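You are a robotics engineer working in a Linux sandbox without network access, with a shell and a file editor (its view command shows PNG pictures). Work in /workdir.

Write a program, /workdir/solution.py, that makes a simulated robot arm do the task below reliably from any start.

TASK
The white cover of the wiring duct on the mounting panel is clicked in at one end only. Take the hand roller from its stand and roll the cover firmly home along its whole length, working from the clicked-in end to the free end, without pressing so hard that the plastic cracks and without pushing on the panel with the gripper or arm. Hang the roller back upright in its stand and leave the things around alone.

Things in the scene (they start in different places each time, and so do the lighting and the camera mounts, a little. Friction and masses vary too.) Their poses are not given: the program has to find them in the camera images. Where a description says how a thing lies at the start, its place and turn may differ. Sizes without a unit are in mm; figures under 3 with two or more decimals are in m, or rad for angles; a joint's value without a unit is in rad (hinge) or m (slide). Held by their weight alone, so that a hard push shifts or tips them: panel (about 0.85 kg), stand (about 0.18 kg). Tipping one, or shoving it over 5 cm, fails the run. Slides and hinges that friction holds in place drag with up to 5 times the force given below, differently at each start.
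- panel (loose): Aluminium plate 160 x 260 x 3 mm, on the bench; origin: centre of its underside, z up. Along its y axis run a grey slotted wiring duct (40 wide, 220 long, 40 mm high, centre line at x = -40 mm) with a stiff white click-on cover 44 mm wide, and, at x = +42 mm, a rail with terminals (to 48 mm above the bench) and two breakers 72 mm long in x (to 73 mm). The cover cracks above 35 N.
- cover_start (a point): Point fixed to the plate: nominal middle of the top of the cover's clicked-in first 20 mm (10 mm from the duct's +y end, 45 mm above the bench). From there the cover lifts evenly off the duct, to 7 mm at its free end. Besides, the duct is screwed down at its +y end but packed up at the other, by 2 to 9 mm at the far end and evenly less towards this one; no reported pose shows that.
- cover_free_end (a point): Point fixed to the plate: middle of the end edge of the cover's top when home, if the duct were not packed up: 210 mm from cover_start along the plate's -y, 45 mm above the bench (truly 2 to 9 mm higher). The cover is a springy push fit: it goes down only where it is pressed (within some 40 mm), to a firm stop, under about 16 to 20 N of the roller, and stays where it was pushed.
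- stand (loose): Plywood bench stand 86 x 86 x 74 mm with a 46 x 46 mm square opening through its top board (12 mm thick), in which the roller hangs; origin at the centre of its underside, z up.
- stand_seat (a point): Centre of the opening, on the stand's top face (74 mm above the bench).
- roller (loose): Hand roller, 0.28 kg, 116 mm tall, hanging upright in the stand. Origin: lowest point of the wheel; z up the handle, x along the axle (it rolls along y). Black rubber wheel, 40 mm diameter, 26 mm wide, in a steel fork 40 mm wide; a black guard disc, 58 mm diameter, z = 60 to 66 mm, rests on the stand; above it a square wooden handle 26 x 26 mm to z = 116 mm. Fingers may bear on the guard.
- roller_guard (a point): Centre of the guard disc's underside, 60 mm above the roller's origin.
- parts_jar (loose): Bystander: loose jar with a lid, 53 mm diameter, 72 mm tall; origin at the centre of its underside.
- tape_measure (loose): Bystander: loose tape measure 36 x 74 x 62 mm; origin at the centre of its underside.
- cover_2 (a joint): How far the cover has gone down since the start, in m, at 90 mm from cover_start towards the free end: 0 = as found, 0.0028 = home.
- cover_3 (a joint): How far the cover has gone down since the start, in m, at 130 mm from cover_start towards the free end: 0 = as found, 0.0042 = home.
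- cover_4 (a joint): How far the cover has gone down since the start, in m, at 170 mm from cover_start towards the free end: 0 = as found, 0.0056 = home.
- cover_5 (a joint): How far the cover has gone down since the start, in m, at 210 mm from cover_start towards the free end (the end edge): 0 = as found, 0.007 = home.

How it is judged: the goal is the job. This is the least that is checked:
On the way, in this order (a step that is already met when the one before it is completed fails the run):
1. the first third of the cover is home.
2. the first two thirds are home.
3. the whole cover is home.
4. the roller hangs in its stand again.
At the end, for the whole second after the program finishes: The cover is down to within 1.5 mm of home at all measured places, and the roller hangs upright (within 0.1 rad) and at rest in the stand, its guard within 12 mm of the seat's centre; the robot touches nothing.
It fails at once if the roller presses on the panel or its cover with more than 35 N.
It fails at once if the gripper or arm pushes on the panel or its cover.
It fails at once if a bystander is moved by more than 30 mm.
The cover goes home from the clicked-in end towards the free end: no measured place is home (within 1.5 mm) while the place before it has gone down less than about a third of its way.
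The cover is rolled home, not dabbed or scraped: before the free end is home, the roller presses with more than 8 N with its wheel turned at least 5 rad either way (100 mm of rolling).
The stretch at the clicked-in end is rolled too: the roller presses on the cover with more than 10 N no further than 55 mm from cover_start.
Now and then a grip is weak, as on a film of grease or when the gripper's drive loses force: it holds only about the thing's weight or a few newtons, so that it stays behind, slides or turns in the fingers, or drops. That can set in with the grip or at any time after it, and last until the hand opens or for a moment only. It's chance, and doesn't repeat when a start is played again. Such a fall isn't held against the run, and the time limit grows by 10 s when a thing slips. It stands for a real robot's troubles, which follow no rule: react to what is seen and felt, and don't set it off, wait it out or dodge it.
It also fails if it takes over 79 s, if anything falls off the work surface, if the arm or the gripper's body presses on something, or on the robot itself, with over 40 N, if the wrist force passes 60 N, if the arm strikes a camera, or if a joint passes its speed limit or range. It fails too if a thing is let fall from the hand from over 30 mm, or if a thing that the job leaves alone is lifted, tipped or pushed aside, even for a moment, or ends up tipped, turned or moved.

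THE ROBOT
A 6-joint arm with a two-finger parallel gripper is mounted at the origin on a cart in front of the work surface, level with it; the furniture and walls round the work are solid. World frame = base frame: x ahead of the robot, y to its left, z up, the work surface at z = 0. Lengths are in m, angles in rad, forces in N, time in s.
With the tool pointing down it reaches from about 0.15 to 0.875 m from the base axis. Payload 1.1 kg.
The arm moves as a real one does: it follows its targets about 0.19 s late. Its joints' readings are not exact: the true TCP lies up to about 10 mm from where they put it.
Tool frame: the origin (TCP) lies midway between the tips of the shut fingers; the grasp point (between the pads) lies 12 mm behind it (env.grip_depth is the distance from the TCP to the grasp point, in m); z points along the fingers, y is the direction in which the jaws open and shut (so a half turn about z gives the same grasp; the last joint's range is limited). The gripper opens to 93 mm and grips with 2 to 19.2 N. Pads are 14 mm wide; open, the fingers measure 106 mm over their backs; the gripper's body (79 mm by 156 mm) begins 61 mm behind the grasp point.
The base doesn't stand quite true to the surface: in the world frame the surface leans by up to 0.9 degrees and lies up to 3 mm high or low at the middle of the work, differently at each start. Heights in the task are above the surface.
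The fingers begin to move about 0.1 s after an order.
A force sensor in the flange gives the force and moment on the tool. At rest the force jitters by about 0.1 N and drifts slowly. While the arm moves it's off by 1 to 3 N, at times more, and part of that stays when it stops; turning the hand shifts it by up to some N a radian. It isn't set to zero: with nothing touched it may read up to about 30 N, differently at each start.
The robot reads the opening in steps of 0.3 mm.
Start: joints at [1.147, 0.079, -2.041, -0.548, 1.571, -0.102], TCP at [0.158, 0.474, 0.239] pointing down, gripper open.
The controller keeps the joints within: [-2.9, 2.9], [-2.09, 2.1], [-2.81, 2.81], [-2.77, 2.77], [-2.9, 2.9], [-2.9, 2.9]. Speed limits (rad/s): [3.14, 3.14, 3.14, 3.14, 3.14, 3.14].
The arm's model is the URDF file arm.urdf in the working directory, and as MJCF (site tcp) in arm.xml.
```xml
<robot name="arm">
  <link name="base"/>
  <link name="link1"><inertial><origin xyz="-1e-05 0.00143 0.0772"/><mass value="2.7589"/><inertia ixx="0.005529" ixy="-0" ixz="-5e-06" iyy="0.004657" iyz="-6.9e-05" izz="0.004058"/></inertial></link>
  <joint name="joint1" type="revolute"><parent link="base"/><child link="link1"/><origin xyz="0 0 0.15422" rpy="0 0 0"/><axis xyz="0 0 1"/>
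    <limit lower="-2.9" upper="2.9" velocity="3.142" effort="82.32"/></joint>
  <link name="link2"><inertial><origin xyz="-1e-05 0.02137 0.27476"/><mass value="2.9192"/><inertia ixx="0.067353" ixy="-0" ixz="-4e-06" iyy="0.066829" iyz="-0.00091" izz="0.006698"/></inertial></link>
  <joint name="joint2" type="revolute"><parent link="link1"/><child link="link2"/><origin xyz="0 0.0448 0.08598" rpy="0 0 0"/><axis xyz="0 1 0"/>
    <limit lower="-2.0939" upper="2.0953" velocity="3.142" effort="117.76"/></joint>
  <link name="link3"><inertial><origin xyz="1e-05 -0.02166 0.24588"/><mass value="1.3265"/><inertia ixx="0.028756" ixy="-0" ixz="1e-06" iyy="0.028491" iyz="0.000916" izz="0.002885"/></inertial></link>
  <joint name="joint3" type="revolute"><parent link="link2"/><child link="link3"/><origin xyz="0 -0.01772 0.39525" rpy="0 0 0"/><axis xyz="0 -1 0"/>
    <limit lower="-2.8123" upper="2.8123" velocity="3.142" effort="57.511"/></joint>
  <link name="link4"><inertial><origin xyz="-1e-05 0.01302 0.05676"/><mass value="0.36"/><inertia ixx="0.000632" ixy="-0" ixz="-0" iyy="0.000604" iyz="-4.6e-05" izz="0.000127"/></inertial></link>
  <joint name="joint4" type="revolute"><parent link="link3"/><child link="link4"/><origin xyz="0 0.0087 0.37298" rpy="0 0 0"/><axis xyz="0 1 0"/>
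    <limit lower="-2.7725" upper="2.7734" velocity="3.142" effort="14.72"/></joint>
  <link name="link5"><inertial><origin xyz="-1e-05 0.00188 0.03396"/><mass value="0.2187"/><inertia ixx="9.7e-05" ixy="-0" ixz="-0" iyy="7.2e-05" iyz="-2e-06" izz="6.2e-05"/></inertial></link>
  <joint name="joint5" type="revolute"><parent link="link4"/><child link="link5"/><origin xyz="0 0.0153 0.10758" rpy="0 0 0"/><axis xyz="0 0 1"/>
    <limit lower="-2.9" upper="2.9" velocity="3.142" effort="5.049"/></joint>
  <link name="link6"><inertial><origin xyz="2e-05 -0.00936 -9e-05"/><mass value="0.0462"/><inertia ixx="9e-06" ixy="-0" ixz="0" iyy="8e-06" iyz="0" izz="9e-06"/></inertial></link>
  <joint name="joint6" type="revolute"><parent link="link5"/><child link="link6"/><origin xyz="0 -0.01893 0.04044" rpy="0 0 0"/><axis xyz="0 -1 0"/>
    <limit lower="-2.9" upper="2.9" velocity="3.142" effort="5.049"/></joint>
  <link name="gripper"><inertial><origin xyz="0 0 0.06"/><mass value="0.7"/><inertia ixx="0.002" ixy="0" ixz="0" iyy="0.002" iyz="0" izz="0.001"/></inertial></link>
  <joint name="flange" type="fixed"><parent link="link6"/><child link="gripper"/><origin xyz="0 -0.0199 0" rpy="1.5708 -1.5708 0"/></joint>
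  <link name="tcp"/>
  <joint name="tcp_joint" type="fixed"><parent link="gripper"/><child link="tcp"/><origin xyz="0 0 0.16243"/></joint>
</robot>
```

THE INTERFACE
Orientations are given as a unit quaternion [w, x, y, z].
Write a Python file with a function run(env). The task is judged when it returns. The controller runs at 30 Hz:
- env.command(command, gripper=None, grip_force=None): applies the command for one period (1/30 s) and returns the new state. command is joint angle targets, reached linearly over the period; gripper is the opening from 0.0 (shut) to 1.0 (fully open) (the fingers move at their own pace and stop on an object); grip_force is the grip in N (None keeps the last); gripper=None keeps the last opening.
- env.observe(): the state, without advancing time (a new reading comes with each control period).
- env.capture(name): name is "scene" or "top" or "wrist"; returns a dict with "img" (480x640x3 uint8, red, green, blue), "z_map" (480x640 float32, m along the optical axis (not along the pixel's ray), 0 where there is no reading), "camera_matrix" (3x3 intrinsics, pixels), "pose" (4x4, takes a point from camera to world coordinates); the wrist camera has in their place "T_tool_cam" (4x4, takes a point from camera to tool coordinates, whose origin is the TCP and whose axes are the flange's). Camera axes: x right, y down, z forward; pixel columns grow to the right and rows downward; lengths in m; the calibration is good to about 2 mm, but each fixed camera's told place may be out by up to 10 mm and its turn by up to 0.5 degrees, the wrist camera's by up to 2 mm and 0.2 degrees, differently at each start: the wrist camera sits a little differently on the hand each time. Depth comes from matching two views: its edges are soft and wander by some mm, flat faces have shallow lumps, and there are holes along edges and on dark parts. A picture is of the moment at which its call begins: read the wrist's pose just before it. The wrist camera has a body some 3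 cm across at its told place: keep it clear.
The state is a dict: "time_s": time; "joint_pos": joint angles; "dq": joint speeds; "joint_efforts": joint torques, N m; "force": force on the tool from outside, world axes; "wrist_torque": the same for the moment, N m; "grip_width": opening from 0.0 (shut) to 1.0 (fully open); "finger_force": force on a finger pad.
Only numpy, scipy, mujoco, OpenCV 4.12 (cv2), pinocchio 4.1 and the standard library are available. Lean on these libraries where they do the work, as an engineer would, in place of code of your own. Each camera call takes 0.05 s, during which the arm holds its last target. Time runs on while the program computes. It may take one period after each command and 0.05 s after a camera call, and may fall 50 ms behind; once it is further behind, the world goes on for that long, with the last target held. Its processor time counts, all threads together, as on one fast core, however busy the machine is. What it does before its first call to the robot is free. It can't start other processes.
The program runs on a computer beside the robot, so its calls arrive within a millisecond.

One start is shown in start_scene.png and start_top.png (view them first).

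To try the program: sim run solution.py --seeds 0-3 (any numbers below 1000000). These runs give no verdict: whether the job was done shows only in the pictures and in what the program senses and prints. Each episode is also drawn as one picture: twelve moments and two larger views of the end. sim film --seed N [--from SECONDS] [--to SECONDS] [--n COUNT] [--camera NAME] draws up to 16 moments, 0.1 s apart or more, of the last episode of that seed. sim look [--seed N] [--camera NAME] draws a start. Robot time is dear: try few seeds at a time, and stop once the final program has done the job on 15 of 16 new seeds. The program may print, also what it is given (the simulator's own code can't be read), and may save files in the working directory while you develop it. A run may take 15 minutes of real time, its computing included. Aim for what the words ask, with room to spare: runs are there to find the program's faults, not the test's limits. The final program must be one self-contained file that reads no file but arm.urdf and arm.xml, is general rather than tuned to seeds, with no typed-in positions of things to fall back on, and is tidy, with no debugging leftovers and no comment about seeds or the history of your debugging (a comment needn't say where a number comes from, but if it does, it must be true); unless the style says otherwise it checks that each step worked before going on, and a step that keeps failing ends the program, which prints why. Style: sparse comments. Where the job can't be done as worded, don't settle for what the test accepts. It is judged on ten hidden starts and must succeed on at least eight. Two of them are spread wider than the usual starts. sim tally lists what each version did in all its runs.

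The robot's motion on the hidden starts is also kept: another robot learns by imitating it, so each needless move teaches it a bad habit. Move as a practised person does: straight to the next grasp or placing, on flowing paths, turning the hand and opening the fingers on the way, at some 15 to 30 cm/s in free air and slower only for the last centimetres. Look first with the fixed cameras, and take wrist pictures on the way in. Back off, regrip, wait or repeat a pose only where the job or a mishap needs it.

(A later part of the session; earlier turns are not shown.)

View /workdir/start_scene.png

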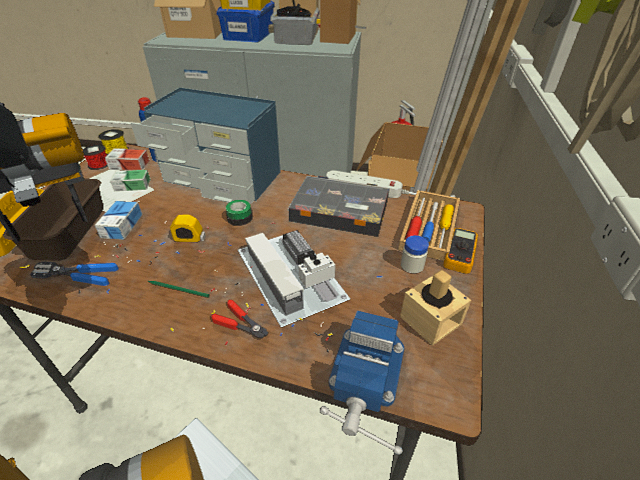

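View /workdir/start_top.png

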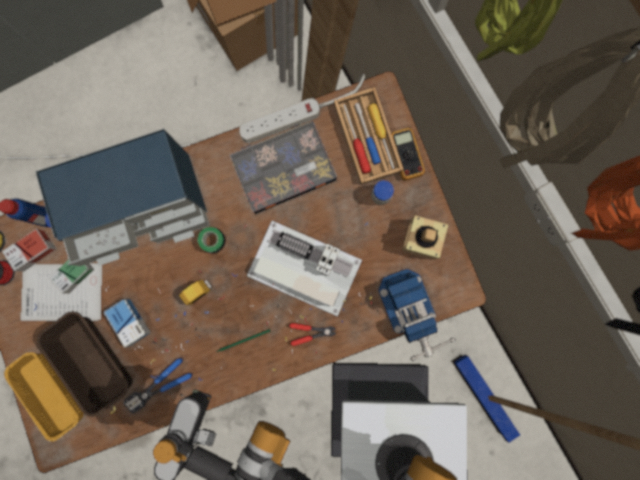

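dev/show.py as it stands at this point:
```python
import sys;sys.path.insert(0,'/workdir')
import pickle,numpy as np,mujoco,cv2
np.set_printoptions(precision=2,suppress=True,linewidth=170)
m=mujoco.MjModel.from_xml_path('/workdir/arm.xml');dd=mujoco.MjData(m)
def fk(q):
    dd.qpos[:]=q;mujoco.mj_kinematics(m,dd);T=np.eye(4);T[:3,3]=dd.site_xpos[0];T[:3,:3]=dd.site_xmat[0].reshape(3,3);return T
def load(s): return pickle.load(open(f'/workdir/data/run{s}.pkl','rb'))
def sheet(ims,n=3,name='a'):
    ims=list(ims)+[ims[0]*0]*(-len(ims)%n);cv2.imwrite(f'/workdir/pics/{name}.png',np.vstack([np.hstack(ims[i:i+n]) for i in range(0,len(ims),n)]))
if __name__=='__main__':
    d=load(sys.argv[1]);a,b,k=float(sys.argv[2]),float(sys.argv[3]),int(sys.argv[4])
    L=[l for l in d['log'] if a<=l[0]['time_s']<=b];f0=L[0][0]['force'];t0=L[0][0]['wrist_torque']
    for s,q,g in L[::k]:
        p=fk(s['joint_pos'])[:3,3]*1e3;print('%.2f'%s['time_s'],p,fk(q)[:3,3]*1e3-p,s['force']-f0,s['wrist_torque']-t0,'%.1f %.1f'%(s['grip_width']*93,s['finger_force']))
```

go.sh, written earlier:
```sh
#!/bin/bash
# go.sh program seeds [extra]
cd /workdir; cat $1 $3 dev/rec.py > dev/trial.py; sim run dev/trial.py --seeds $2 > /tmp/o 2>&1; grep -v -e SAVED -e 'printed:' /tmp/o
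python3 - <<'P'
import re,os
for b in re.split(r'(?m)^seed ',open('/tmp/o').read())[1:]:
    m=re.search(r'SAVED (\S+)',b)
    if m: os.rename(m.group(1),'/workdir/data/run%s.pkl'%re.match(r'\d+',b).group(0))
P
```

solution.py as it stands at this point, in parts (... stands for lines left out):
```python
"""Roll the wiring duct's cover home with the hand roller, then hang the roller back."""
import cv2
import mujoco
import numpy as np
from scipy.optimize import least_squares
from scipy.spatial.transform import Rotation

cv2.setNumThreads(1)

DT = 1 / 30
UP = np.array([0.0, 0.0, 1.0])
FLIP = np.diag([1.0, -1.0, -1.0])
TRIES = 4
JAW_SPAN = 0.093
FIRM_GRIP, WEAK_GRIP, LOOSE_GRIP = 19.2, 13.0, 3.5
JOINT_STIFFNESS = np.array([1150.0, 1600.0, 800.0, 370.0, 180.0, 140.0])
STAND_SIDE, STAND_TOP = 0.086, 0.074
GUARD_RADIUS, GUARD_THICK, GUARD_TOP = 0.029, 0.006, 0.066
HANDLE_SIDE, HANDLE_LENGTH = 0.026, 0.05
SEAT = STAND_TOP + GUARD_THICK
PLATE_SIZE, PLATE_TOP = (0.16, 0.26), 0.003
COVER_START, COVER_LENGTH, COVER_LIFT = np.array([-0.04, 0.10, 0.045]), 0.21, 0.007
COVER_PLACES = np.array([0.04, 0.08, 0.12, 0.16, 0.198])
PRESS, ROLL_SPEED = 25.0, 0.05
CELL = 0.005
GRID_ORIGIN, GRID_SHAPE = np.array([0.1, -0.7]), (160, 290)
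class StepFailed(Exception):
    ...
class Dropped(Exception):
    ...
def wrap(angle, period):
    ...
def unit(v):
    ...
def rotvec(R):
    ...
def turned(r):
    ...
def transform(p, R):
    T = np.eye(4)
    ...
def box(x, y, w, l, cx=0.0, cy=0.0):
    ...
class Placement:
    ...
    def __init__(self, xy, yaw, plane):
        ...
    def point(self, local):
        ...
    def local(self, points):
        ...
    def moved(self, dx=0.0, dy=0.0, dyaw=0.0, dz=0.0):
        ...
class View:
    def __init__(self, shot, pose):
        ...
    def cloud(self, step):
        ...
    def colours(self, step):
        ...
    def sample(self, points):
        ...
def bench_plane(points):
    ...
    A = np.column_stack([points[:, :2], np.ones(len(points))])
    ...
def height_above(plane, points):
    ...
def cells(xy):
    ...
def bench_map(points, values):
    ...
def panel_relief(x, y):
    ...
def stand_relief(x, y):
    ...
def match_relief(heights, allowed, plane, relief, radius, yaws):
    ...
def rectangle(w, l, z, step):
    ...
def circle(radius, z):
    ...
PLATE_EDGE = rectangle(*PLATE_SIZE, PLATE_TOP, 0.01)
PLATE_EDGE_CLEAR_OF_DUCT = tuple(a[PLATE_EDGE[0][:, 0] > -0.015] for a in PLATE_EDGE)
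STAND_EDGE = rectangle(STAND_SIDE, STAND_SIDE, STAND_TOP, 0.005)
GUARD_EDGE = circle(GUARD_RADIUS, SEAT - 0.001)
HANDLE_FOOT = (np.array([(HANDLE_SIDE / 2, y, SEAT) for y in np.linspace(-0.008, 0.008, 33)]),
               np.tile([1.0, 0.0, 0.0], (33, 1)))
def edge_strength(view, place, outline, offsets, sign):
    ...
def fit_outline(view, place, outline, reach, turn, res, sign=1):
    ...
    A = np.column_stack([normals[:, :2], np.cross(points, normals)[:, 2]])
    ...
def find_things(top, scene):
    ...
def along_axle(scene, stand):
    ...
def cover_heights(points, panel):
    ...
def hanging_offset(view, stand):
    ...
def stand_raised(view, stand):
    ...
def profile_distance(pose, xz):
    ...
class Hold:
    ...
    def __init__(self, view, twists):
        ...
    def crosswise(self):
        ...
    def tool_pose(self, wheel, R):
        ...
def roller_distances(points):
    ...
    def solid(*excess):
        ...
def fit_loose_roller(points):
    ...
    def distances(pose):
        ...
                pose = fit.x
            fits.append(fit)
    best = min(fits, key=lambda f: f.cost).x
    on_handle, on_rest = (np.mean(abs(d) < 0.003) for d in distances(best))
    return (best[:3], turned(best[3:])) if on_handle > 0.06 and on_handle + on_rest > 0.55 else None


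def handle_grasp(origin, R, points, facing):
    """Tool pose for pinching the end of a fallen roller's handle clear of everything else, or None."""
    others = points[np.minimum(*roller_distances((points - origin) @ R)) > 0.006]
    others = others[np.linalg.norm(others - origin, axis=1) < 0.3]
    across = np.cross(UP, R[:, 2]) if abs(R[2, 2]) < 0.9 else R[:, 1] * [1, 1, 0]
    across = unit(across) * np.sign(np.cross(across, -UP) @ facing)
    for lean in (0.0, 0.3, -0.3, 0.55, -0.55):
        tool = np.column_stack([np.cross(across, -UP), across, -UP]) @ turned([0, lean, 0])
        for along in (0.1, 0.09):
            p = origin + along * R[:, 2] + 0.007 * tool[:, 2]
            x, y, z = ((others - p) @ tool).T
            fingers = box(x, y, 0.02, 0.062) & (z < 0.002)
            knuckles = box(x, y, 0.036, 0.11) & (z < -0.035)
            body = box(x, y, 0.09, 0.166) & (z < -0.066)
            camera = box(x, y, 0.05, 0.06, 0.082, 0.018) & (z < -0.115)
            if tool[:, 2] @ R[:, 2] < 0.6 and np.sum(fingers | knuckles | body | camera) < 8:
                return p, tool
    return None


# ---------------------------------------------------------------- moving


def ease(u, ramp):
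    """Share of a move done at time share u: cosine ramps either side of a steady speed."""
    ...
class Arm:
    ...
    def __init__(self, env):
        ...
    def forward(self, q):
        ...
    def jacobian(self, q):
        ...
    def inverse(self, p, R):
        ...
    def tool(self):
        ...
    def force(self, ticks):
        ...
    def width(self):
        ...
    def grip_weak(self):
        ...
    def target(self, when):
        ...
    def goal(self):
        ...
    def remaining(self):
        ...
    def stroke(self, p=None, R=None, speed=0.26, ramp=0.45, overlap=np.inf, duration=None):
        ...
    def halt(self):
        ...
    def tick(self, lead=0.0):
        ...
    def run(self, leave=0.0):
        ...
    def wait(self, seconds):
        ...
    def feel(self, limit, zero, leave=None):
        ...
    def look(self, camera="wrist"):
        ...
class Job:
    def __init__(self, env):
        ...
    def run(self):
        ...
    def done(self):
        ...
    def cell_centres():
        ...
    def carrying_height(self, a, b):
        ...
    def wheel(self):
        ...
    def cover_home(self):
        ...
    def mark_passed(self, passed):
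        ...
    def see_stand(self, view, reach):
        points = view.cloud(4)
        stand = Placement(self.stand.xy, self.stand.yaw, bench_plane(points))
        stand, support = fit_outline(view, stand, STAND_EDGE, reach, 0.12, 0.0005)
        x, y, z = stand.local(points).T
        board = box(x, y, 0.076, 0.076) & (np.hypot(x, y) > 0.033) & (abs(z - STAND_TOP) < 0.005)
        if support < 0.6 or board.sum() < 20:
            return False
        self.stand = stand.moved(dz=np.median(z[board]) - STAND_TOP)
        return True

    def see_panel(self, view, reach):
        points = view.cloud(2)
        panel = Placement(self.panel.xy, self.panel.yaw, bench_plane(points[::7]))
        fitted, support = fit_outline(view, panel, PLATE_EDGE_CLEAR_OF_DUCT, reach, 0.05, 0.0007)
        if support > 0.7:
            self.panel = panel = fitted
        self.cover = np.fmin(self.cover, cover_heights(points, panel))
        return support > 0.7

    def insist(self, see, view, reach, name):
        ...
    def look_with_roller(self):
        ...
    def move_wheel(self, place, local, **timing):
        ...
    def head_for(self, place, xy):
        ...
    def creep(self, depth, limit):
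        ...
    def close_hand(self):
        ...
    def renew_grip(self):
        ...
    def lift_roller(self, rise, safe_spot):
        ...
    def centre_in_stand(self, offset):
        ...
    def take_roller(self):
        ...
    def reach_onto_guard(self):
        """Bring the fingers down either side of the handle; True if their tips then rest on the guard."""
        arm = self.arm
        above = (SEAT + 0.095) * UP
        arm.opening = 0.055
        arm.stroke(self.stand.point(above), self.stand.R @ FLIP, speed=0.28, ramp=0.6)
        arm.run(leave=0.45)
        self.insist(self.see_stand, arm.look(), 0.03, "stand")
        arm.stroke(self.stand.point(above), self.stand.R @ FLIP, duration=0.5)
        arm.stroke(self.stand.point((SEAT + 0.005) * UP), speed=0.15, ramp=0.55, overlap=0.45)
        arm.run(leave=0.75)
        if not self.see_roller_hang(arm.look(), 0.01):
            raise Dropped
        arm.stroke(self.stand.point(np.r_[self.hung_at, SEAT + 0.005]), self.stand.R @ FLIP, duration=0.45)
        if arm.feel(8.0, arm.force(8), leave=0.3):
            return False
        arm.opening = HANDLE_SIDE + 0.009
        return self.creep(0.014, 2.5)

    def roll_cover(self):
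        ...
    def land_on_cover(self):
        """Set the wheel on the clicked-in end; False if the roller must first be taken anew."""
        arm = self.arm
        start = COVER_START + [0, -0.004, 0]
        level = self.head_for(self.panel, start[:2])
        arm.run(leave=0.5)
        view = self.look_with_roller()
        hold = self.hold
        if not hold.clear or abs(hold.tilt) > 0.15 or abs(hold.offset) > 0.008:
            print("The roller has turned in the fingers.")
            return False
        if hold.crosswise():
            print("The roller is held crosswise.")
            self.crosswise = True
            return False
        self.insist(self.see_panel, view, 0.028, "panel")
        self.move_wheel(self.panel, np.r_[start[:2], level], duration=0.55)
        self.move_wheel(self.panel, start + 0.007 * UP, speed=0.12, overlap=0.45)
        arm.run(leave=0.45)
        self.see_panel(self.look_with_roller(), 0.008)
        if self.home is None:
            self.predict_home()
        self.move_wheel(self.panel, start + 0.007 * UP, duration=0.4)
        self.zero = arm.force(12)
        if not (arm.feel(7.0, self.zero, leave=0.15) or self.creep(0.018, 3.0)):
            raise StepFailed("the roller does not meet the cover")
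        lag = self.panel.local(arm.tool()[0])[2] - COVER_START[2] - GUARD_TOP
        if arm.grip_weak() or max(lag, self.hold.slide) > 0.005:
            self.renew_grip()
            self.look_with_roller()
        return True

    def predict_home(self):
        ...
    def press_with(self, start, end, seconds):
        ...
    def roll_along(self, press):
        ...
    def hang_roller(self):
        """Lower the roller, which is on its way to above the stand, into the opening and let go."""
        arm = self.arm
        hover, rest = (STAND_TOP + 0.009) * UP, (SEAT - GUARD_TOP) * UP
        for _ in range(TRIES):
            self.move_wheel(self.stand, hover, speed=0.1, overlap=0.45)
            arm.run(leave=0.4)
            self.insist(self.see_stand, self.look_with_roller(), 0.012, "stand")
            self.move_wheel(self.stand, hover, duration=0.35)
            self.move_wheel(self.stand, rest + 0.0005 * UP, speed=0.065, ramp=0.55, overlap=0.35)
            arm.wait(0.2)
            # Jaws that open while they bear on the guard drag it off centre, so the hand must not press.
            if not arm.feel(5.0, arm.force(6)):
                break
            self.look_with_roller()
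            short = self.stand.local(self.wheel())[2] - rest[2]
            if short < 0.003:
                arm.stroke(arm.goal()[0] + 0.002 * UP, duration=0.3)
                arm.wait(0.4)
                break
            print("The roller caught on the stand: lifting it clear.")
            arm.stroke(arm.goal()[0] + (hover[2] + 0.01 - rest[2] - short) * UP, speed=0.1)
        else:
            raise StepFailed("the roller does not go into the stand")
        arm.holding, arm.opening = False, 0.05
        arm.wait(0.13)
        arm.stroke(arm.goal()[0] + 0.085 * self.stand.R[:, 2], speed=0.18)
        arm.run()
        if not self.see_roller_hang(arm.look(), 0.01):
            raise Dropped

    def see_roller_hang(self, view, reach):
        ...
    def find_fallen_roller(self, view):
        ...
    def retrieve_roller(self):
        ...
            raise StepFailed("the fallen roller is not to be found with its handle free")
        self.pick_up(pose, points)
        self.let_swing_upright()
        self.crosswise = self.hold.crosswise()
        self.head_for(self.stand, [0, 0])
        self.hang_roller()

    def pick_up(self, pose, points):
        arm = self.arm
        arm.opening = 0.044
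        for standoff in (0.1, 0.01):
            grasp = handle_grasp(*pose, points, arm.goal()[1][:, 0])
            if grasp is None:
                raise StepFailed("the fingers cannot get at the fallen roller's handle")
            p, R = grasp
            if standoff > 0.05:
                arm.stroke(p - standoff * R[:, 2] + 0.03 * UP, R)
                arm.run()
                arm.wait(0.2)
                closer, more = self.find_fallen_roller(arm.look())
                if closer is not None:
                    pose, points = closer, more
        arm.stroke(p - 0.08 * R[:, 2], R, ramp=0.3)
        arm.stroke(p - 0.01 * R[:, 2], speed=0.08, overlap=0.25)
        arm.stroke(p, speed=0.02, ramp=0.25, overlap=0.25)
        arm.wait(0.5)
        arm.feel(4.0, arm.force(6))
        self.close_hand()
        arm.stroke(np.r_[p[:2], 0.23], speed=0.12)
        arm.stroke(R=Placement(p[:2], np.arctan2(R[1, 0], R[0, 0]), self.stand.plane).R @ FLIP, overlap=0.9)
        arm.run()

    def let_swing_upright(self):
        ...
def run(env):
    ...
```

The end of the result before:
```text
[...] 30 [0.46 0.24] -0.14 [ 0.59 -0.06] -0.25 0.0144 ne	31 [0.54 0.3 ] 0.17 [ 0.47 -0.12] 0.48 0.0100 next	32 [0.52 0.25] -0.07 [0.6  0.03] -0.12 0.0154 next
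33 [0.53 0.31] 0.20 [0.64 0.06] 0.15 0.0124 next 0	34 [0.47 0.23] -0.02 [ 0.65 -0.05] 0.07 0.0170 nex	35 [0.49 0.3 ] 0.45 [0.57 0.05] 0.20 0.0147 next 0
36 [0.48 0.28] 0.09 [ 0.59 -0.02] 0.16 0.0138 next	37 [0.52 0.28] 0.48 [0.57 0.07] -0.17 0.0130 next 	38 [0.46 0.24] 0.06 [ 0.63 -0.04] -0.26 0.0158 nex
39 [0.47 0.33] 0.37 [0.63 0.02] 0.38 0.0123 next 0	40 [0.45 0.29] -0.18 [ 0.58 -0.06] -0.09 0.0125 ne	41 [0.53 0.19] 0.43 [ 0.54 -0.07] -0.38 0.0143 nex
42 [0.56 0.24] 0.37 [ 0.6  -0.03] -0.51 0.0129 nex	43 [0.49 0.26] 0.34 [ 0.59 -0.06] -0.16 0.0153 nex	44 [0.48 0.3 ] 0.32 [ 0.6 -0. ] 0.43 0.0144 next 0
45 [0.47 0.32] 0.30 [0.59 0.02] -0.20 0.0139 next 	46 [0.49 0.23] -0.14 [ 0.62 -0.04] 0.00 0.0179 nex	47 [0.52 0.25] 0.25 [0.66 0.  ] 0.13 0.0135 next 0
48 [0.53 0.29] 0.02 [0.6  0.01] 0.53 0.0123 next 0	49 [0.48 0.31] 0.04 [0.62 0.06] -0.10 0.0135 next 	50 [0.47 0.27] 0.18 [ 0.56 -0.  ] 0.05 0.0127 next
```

```bash
cd /workdir; python3 - <<'E'
s=open('solution.py').read()
def rep(a,b):
    global s
    assert s.count(a)==1,(s.count(a),a); s=s.replace(a,b)
def between(a,b,new):
    global s
    i=s.index(a);j=s.index(b,i);s=s[:i]+new+s[j:]
rep("if support < 0.6 or board","if support < 0.42 or board")
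s=s.replace("support > 0.7","support > 0.55")
rep("        arm.run(leave=0.45)\n        self.insist(self.see_stand, arm.look(), 0.03","        arm.run(leave=0.4)\n        self.insist(self.see_stand, arm.look(), 0.03")
rep("speed=0.15, ramp=0.55, overlap=0.45)\n        arm.run(leave=0.75)\n        if not self.see_roller_hang(arm.look(), 0.01)","speed=0.15, ramp=0.55, overlap=0.45)\n        arm.run(leave=0.75)\n        if not self.see_roller_hang(arm.look(), 0.014)")
rep('''import cv2
''','''from itertools import product

import cv2
''')
rep('''back."""
from''','''back."""
from''')
between("def handle_grasp","# ------",'''def handle_grasp(origin, R, points, facing):
    """Tool pose and opening for pinching a fallen roller's handle clear of everything else, or None."""
    others = points[np.linalg.norm(points - origin, axis=1) < 0.3]
    others = others[np.minimum(*roller_distances((others - origin) @ R)) > 0.006]
    across = np.cross(UP, R[:, 2]) if abs(R[2, 2]) < 0.9 else R[:, 1] * [1, 1, 0]
    across = unit(across) * np.sign(np.cross(across, -UP) @ facing)
    for opening, depth, lean, along in product((0.044, 0.034), (0.007, 0.002), (0, 0.3, -0.3, 0.55, -0.55), (0.1, 0.088)):
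        tool = np.column_stack([np.cross(across, -UP), across, -UP]) @ turned([0, lean, 0])
        p = origin + along * R[:, 2] + depth * tool[:, 2]
        x, y, z = ((others - p) @ tool).T
        fingers = box(x, y, 0.018, opening + 0.016) & (abs(y) > 0.015) & (z < 0.002)
        knuckles = box(x, y, 0.036, opening + 0.06) & (z < -0.04)
        body = box(x, y, 0.09, 0.166) & (z < -0.066)
        camera = box(x, y, 0.05, 0.06, 0.082, 0.018) & (z < -0.115)
        if tool[:, 2] @ R[:, 2] < 0.6 and np.sum(fingers | knuckles | body | camera) < 8:
            return p, tool, opening
    return None


''')
between("    def pick_up","        arm.stroke(p - 0.08",'''    def pick_up(self, pose, points):
        arm = self.arm
        grasp = handle_grasp(*pose, points, arm.goal()[1][:, 0])
        p, R = grasp[:2] if grasp else (pose[0] + 0.09 * pose[1][:, 2], arm.goal()[1])
        arm.stroke(p - 0.1 * R[:, 2] + 0.03 * UP, R)
        arm.run()
        arm.wait(0.2)
        pose, points = self.find_fallen_roller(arm.look())
        if pose is not None:
            grasp = handle_grasp(*pose, points, R[:, 0])
        if grasp is None:
            raise StepFailed("the fingers cannot get at the fallen roller's handle")
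        p, R, arm.opening = grasp
''')
open('solution.py','w').write(s)
E
for a in "111 1.7" "112 2.2" "114 11.5" "116 2.0" "117 11.2"; do set -- $a; echo "MODE='drop';DELAY=$2;LAST=0.3" > dev/m.py; dev/go.sh solution.py $1 "dev/dbg.py dev/m.py dev/inj.py"; done
```

```text
seed 111: ran (12.01 s, 0.62 s of it while the program computed)
  peaks (forces smoothed over 0.04 s; joint_speed as a share of its limit): {'wrist_N': 6.8, 'joint_speed': 0.38}
    INJECT drop 6.3667
    The roller slipped out of the hand.
      loose 1943 (array([0.503, 0.124, 0.05 ]), array([-0.04,  0.98, -0.19]), array([-0.94, -0.1 , -0.34]), np.float64(0.48))
      loose 1987 (array([0.505, 0.124, 0.049]), array([-0.05,  0.98, -0.19]), array([0.94, 0.11, 0.33]), np.float64(0.62))
    Stopped: the fingers cannot get at the fallen roller's handle.
seed 111 drawn, picture: /workdir/pics/film_102_111.png
1 run
seed 112: ran (44.67 s, 0.48 s of it while the program computed)
  peaks (forces smoothed over 0.04 s; joint_speed as a share of its limit): {'wrist_N': 27.48, 'joint_speed': 0.39}
    INJECT drop 7.1667
    The roller has turned in the fingers.
    The roller slipped out of the hand.
      loose 1721 (array([0.532, 0.249, 0.073]), array([-0.61,  0.79, -0.11]), array([ 0.04, -0.1 , -0.99]), np.float64(0.62))
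      loose 2190 (array([0.531, 0.249, 0.073]), array([-0.61,  0.79, -0.11]), array([ 0.04, -0.11, -0.99]), np.float64(0.64))
    25.13 hung [ 2.4 -0.7] cover None
    37.82 rolled [   1.1 -206.4    2.7] min [-1.3  0.  21.9] max [ 2.5  6.8 30.8] end [-0.3  3.3 26.2] panel moved [-0.  -1.8] 0.001 fork 0.0
    43.32 hung [0.9 0.7] cover [-0.4 -0.5 -0.3 -0.3 -0.2]
    The cover is home and the roller hangs in its stand.
seed 112 drawn, picture: /workdir/pics/film_103_112.png
1 run
seed 114: ran (27.12 s, 0.21 s of it while the program computed)
  peaks (forces smoothed over 0.04 s; joint_speed as a share of its limit): {'wrist_N': 25.27, 'joint_speed': 0.25}
    Weak grip: gripping again.
    The fork caught under the stand's top: centring it.
    INJECT drop 16.0083
    20.56 rolled [   2.1 -206.5    5.5] min [-0.4  1.2 22.1] max [ 2.5  7.7 28.5] end [ 0.5  2.4 26. ] panel moved [ 0.3 -2.1] -0.000 fork 0.0
    25.77 hung [0.4 0.4] cover [-0.2 -0.3 -0.1  0.1  0.2]
    The cover is home and the roller hangs in its stand.
seed 114 drawn, picture: /workdir/pics/film_104_114.png
1 run
seed 116: ran (20.33 s, 0.77 s of it while the program computed)
  peaks (forces smoothed over 0.04 s; joint_speed as a share of its limit): {'wrist_N': 5.82, 'joint_speed': 0.46}
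    INJECT drop 6.4583
    The roller slipped out of the hand.
      loose 2003 None
      loose 1994 (array([0.335, 0.505, 0.055]), array([ 0.54, -0.79, -0.3 ]), array([0.83, 0.56, 0.03]), np.float64(0.51))
      loose 1735 (array([0.334, 0.504, 0.056]), array([ 0.54, -0.79, -0.3 ]), array([0.83, 0.56, 0.02]), np.float64(0.66))
    Stopped: the roller does not swing upright.
seed 116 drawn, picture: /workdir/pics/film_105_116.png
1 run
seed 117: ran (20.5 s, 0.73 s of it while the program computed)
  peaks (forces smoothed over 0.04 s; joint_speed as a share of its limit): {'wrist_N': 25.48, 'joint_speed': 0.24}
    14.28 rolled [   1.2 -206.8    4.5] min [-0.6 -0.1 22.7] max [ 2.4  6.  27.5] end [-0.1  1.5 25.8] panel moved [ 0.7 -2.4] -0.001 fork 0.0
    INJECT drop 15.5
    The roller slipped out of the hand.
      loose 1802 (array([0.537, 0.117, 0.051]), array([-0.05,  0.97, -0.23]), array([ 0.02, -0.23, -0.97]), np.float64(0.44))
      loose 2637 (array([0.535, 0.124, 0.05 ]), array([-0.04,  0.97, -0.23]), array([ 0.02, -0.23, -0.97]), np.float64(0.47))
    Stopped: the fingers cannot get at the fallen roller's handle.
seed 117 drawn, picture: /workdir/pics/film_106_117.png
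1 run
```

```bash
cd /workdir/dev; python3 show.py 114 4.4 10 3 | cut -c1-125; python3 - <<'E'
from show import *
from solution import *
L=load(115)['log'];print([(round(l[0]['time_s'],2),round(l[0]['finger_force'])) for l in L[130:200:3]])
S=load(116)['shots'];ims=[]
for n,s,c in S[-7:]:
    try: h=Hold(View(c,None),[]);print(s['time_s'],s['finger_force'],s['grip_width']*93,h.tilt,h.slide,h.offset,h.clear)
    except Exception as e: print(repr(e))
S2=load(114)['shots'];print([s['time_s'] for n,s,c in S2])
sheet([S[i][2]['img'][...,::-1] for i in (-8,-7,-1)]+[S2[i][2]['img'][...,::-1] for i in (4,6,7)])
E
```

View /workdir/pics/a.png

```text
4.41 [587.52   7.57  87.29] [-0.14 -0.03 -2.7 ] [0. 0. 0.] [0. 0. 0.] 35.1 0.0
4.51 [588.09   7.5   86.82] [-0.71  0.04  0.01] [-1.55  0.09  6.49] [0.03 0.45 0.01] 35.1 3.2
4.61 [588.38   7.36  86.85] [-0.99  0.18 -0.01] [ 0.46 -0.39  5.88] [-0.05 -0.05  0.01] 31.6 2.8
4.71 [588.38   7.6   86.84] [-1.   -0.07 -0.  ] [0.74 1.12 6.48] [ 0.12 -0.05  0.01] 25.8 21.8
4.81 [588.37   7.6   86.85] [-0.98 -0.05  0.  ] [1.77 1.15 5.04] [ 0.15 -0.23  0.03] 25.8 21.9
4.91 [588.29   7.58  86.85] [-0.28  0.6   0.93] [2.65 0.71 4.98] [ 0.07 -0.31  0.02] 25.8 21.7
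5.01 [587.89   7.48  86.87] [0.93 1.6  4.73] [2.82 0.58 3.23] [ 0.01 -0.29  0.02] 25.8 21.1
5.11 [586.54   7.51  87.01] [ 2.23  1.72 12.44] [ 0.6  -0.91 -1.94] [-0.05 -0.05  0.01] 25.8 19.2
5.21 [586.06   8.05  90.94] [ 2.48  1.25 20.3 ] [ 0.36 -0.16 -3.58] [-0.05 -0.04  0.01] 25.8 19.2
5.31 [587.08   8.51 100.7 ] [ 1.12  0.89 27.4 ] [ 0.22 -0.11 -2.14] [-0.06 -0.05  0.  ] 25.8 19.2
5.46 [588.33   9.05 119.81] [-0.12  0.34  7.54] [-0.19  0.75 -2.39] [ 0.04 -0.02  0.  ] 25.8 19.2
5.56 [588.59   9.26 125.62] [-0.31  0.12 -1.85] [ 0.11  0.94 -2.49] [ 0.02 -0.04 -0.01] 25.8 19.2
5.66 [588.54   9.26 125.97] [-0.18  0.09 -6.2 ] [-0.02 -0.04 -0.82] [0.   0.03 0.03] 25.8 19.2
5.76 [589.57   9.39 125.06] [-1.13 -0.06 -9.29] [-0.05  0.75  1.83] [0.15 0.06 0.01] 25.8 19.2
5.86 [590.15   9.52 121.59] [-1.63 -0.22 -9.81] [0.5  0.5  2.13] [0.16 0.03 0.  ] 25.8 19.2
5.96 [589.75   9.43 116.76] [-1.15 -0.15 -8.99] [ 0.32 -0.68  2.66] [-0.01 -0.03  0.02] 25.8 19.2
6.06 [589.37   9.28 112.08] [-0.69 -0.03 -8.31] [ 0.32 -0.57  2.75] [-0.14 -0.08  0.01] 25.8 19.2
6.16 [589.2    9.19 107.74] [-0.43  0.04 -7.97] [ 0.52 -1.68  2.5 ] [-0.27 -0.09 -0.  ] 25.8 19.2
6.26 [589.06   9.21 103.51] [-0.22 -0.   -7.74] [ 0.94 -1.11  2.03] [-0.22 -0.08  0.04] 25.8 19.2
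6.36 [588.99   9.22  99.36] [-0.06 -0.03 -7.58] [ 0.86 -1.26  2.03] [-0.22 -0.08  0.05] 25.8 19.2
6.46 [588.97   9.3   95.26] [ 0.03 -0.13 -6.98] [ 0.69 -0.47  2.41] [-0.23 -0.08  0.02] 25.8 19.2
6.56 [588.95   9.35  91.39] [ 0.07 -0.19 -4.49] [ 0.49 -1.55  2.24] [-0.23 -0.1   0.02] 25.8 19.2
6.66 [588.89   9.38  88.58] [ 0.14 -0.22 -1.73] [ 0.17 -1.2   1.85] [-0.22 -0.09  0.04] 25.8 19.2
6.76 [588.93   9.39  87.4 ] [ 0.1  -0.23 -0.56] [ 0.65 -1.62  2.09] [-0.24 -0.07  0.05] 25.8 19.2
6.86 [589.     9.41  87.1 ] [ 0.03 -0.25 -0.26] [ 0.3  -1.19  2.14] [-0.21 -0.06  0.03] 25.8 19.2
7.01 [589.03   9.4   86.97] [ 0.   -0.25 -0.68] [-0.16 -1.15  2.15] [-0.13 -0.04  0.03] 25.8 19.2
7.11 [589.13   9.41  86.87] [-0.1  -0.25 -2.86] [-1.65 -0.15  4.68] [-0.06  0.22  0.03] 25.8 20.7
7.21 [589.89   9.61  86.77] [-0.86 -0.45 -4.93] [-2.74  0.73 10.6 ] [0.14 0.45 0.03] 25.8 24.0
7.36 [591.54  10.05  86.68] [-2.51 -0.9   0.06] [-3.28  3.63 16.43] [0.52 0.59 0.02] 25.8 27.8
7.46 [591.44  10.    86.79] [-2.41 -0.85 -0.04] [0.97 2.6  9.67] [ 0.41 -0.19  0.04] 32.4 5.2
7.56 [590.72  10.1   86.83] [-1.69 -0.94 -0.09] [1.56 2.59 7.51] [ 0.37 -0.25  0.03] 35.6 3.6
7.66 [590.43  10.05  86.84] [-1.4  -0.89 -0.1 ] [1.83 1.97 6.02] [ 0.26 -0.36  0.03] 35.9 3.1
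7.76 [590.22   9.18  86.82] [-1.19 -0.03 -0.08] [-1.07 -2.88  8.3 ] [-0.07  0.17  0.  ] 26.0 6.3
7.86 [590.2    9.22  86.83] [-1.17 -0.06 -0.09] [1.59 0.36 5.46] [-0.06 -0.26  0.07] 25.8 23.3
7.96 [590.2    9.22  86.83] [-1.18 -0.06  0.03] [1.76 0.07 5.38] [-0.1  -0.31  0.05] 25.8 23.3
8.06 [590.19   9.22  86.83] [-1.2  -0.05  1.71] [2.31 0.07 5.07] [-0.1  -0.39  0.04] 25.8 23.3
8.16 [589.49   9.29  86.84] [-0.61 -0.09  6.79] [1.97 0.08 1.73] [-0.03 -0.33  0.01] 25.8 23.1
8.26 [587.01   9.47  87.24] [ 1.69 -0.21 15.63] [ 0.36  0.6  -5.06] [-0.01 -0.02  0.  ] 25.8 22.7
8.36 [585.66   9.57  92.19] [ 2.78 -0.24 23.53] [ 0.96  0.45 -6.72] [ 0.03 -0.12  0.01] 25.8 22.6
8.51 [586.28   9.49 109.7 ] [ 1.92 -0.09 18.27] [ 0.35 -0.54 -6.07] [ 0.01 -0.04  0.01] 25.8 22.6
8.61 [588.04   9.3  121.85] [0.19 0.08 4.42] [ 1.01 -0.21 -4.24] [ 0.01 -0.06  0.  ] 25.8 22.7
8.71 [588.2    9.26 125.47] [ 0.11  0.1  -3.15] [-0.01  0.11 -4.86] [ 0.01 -0.05  0.01] 25.8 22.6
8.81 [588.2    9.25 125.01] [ 0.19  0.09 -6.69] [ 0.02  0.46 -5.49] [-0.   -0.01  0.  ] 25.8 22.6
8.91 [588.99   9.17 122.65] [-0.52  0.15 -8.33] [ 0.57 -0.37 -4.85] [-0.01 -0.06  0.01] 25.8 22.6
9.01 [588.88   9.18 118.38] [-0.33  0.12 -8.06] [ 0.5   0.14 -4.88] [ 0.01 -0.02 -0.  ] 25.8 22.6
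9.11 [588.65   9.2  113.89] [-0.01  0.08 -7.57] [ 0.17  0.51 -4.61] [ 0.02 -0.01  0.01] 25.8 22.6
9.21 [588.66   9.17 109.76] [ 0.05  0.08 -7.44] [ 0.66 -0.1  -5.35] [-0.   -0.03 -0.01] 25.8 22.6
9.31 [588.73   9.16 105.74] [ 0.07  0.06 -7.42] [-0.3   0.33 -4.66] [-0.01 -0.02 -0.01] 25.8 22.6
9.41 [588.79   9.16 101.73] [ 0.08  0.04 -7.41] [ 0.84  0.4  -4.82] [ 0.01 -0.02  0.01] 25.8 22.6
9.51 [588.87   9.15  97.73] [ 0.09  0.03 -7.38] [-0.23 -0.09 -4.88] [ 0.01 -0.03  0.01] 25.8 22.6
9.61 [588.96   9.12  93.79] [ 0.06  0.04 -6.28] [-0.03 -0.01 -4.8 ] [ 0.   -0.03  0.02] 25.8 22.7
9.71 [589.14   9.11  90.45] [-0.11  0.05 -3.62] [-0.13  0.02 -3.95] [-0.01 -0.01  0.01] 25.8 22.7
9.81 [589.39   9.1   88.55] [-0.36  0.06 -1.72] [ 0.44  0.62 -3.65] [-0.01 -0.04 -0.01] 25.8 22.7
9.91 [589.38   9.1   87.74] [-0.35  0.06 -0.91] [ 0.3   0.36 -3.25] [-0.01 -0.02 -0.  ] 25.8 22.7
[(4.78, 21), (4.88, 21), (4.98, 21), (5.08, 21), (5.18, 21), (5.28, 21), (5.43, 21), (5.53, 21), (5.63, 21), (5.73, 21), (5.83, 21), (5.93, 21), (6.03, 19), (6.13, 19), (6.23, 19), (6.33, 19), (6.43, 19), (6.53, 19), (6.63, 19), (6.73, 19), (6.83, 19), (6.93, 19), (7.03, 19), (7.18, 19)]
6.8583 0.0 39.84858247422681 0.002232814864563644 0.048257651360541394 0.0035544981799126864 True
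Dropped()
Dropped()
Dropped()
17.8833 9.99975934624672 25.76875 -0.2883685735076074 0.027324225905600234 0.02750510212916802 False
18.6333 6.999764665961266 26.034407216494845 -0.2489635190287557 0.027684753570610725 0.026009551330653417 True
18.9833 19.199877083301544 25.76875 -0.27383257579294434 0.027433239660960784 0.026999801067157186 False
[0.0, 0.05, 2.7417, 3.2583, 5.3083, 6.8583, 7.2417, 8.425, 9.975, 11.425, 13.0083, 13.625, 16.9083, 18.125, 19.2417, 21.425, 22.2417, 22.825, 25.775]
```

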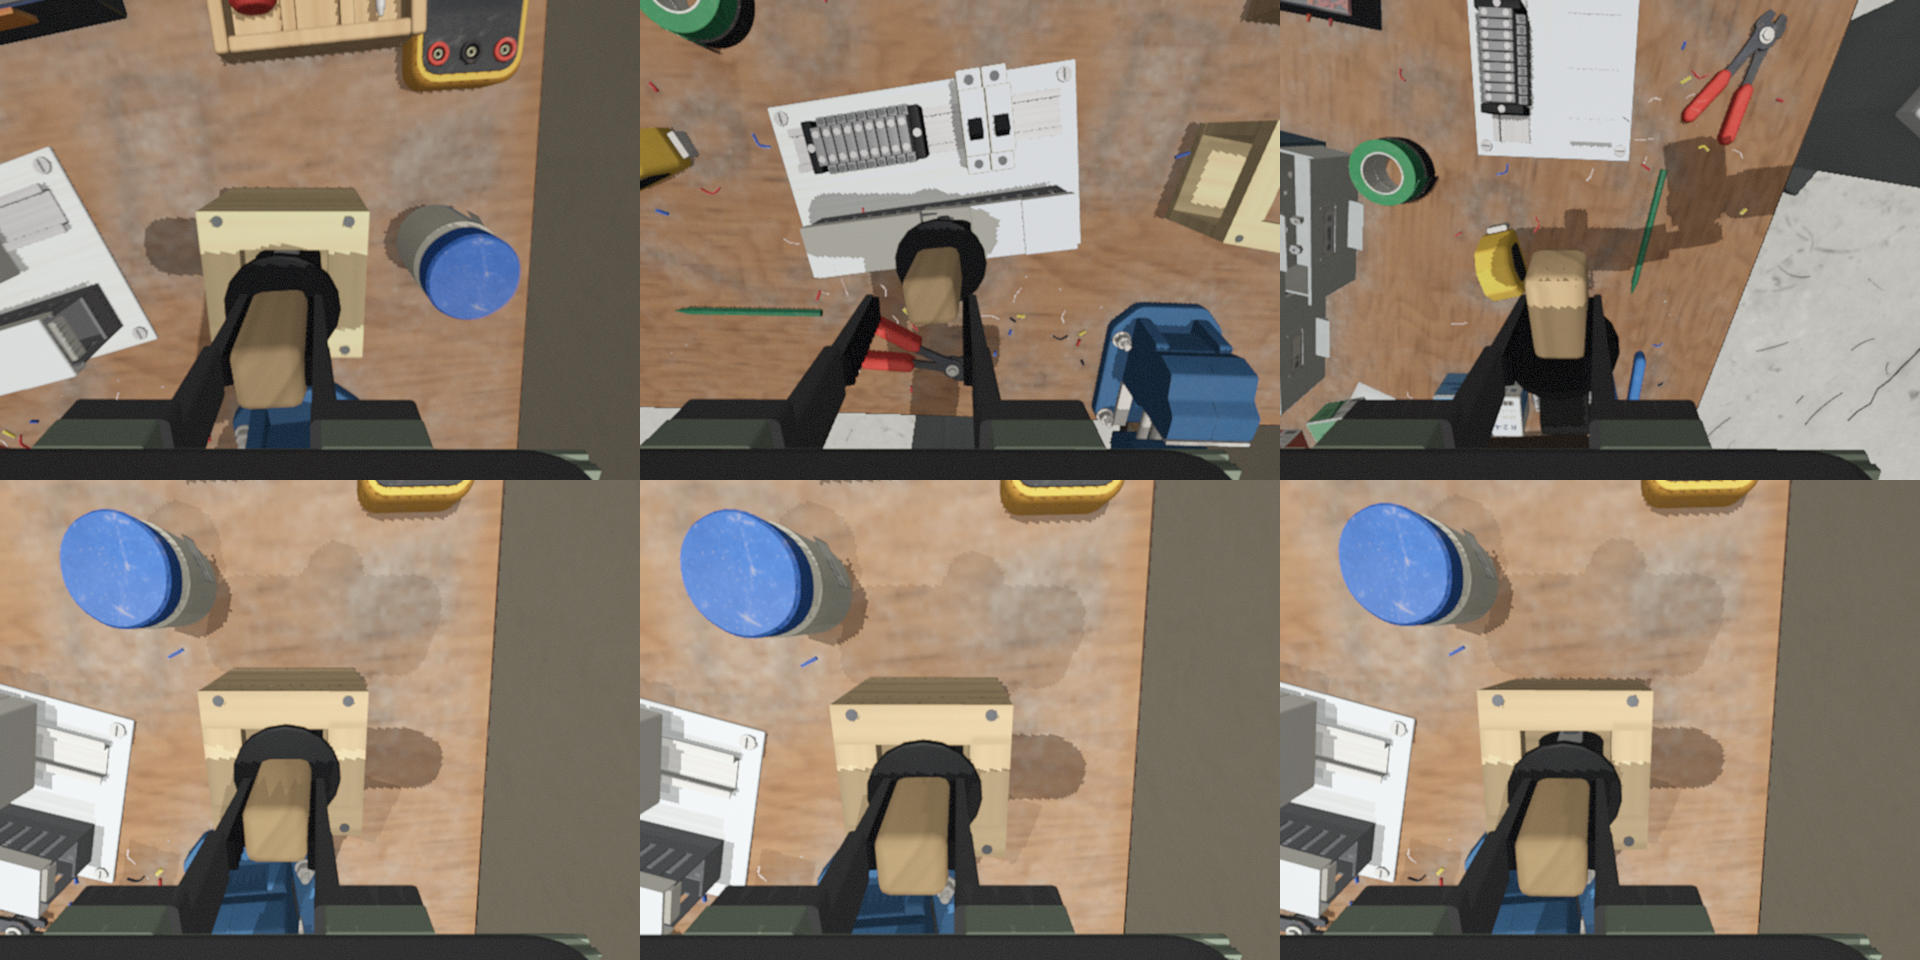

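```bash
cd /workdir; cat > dev/e4.py <<'E'
def run(env):
    job=Job(env);arm=job.arm
    job.reach_onto_guard();job.close_hand()
    seat=arm.tool()[0].copy();radial=unit(seat*[1,1,0])
    for name,take,dur,bump in (('plain',0,0,0),('take3',.003,.4,0),('take4',.004,.55,0),('bump2',0,0,.002),('take3+bump1',.003,.4,.001),('take2.5 .3+bump1.5',.0025,.3,.0015)):
        p0=arm.tool()[0].copy();n=arm.clock
        arm.stroke(np.r_[p0[:2],arm.goal()[0][2]],duration=.3)
        if bump: arm.stroke(arm.goal()[0]+bump*radial,duration=.25)
        if take: arm.stroke(arm.goal()[0]+take*UP,duration=dur,ramp=.15)
        arm.stroke(arm.goal()[0]+.08*UP,speed=.15,ramp=.55,overlap=.15 if take else np.inf)
        if bump: arm.strokes.append((-bump*radial,np.zeros(3),arm.clock+.35+dur/2,.4,.5))
        T=[]
        while arm.tool()[0][2]<p0[2]+.04: arm.tick();d=arm.tool()[0]-p0;T.append((d[2]*1e3,d@radial*1e3))
        T=np.array(T);print(name,'%.2f'%(arm.clock-n),np.interp([.5,1,2,3,5,8,15,25,35],np.maximum.accumulate(T[:,0]),T[:,1]).round(1))
        arm.halt();arm.stroke(seat+.004*UP,speed=.08);arm.run(.2);job.creep(.014,4.5);arm.wait(.3)
E
dev/go.sh solution.py 114,31 dev/e4.py
```

```text
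seed 114: ran (23.75 s, 0.25 s of it while the program computed)
  peaks (forces smoothed over 0.04 s; joint_speed as a share of its limit): {'wrist_N': 7.8, 'joint_speed': 0.2}
    plain 0.77 [-2.5 -2.8 -3.1 -3.1 -3.  -2.6 -1.8 -0.9 -0.5]
    take3 0.97 [-2.1 -2.1 -2.  -1.8 -1.5 -1.2 -0.8 -0.4 -0.1]
    take4 1.13 [-2.  -1.9 -1.5 -1.2 -1.  -0.8 -0.6 -0.3 -0. ]
    bump2 0.77 [-1.1 -1.3 -1.3 -1.2 -0.9 -0.4  0.4  0.8  0.7]
    take3+bump1 0.97 [-1.1 -1.2 -1.  -0.8 -0.5 -0.2  0.1  0.3  0.4]
    take2.5 .3+bump1.5 0.87 [-1.  -1.1 -1.  -0.8 -0.5 -0.1  0.5  0.8  0.7]
seed 31: ran (24.08 s, 0.22 s of it while the program computed)
  peaks (forces smoothed over 0.04 s; joint_speed as a share of its limit): {'wrist_N': 10.53, 'joint_speed': 0.25}
    plain 0.77 [-2.7 -3.1 -3.2 -3.1 -2.9 -2.5 -1.7 -1.2 -1. ]
    take3 0.97 [-2.2 -2.1 -1.8 -1.5 -1.3 -1.1 -0.7 -0.4 -0.5]
    take4 1.13 [-2.  -1.8 -1.4 -1.  -0.8 -0.7 -0.5 -0.3 -0.3]
    bump2 0.77 [-1.2 -1.3 -1.2 -1.  -0.7 -0.2  0.6  0.7  0.3]
    take3+bump1 0.97 [-1.2 -1.1 -0.8 -0.6 -0.3 -0.1  0.2  0.3  0.1]
    take2.5 .3+bump1.5 0.90 [-1.1 -1.  -0.7 -0.5 -0.2  0.1  0.6  0.8  0.5]
seed 31 drawn, picture: /workdir/pics/film_108_31.png
seed 114 drawn, picture: /workdir/pics/film_108_114.png
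2 run
```

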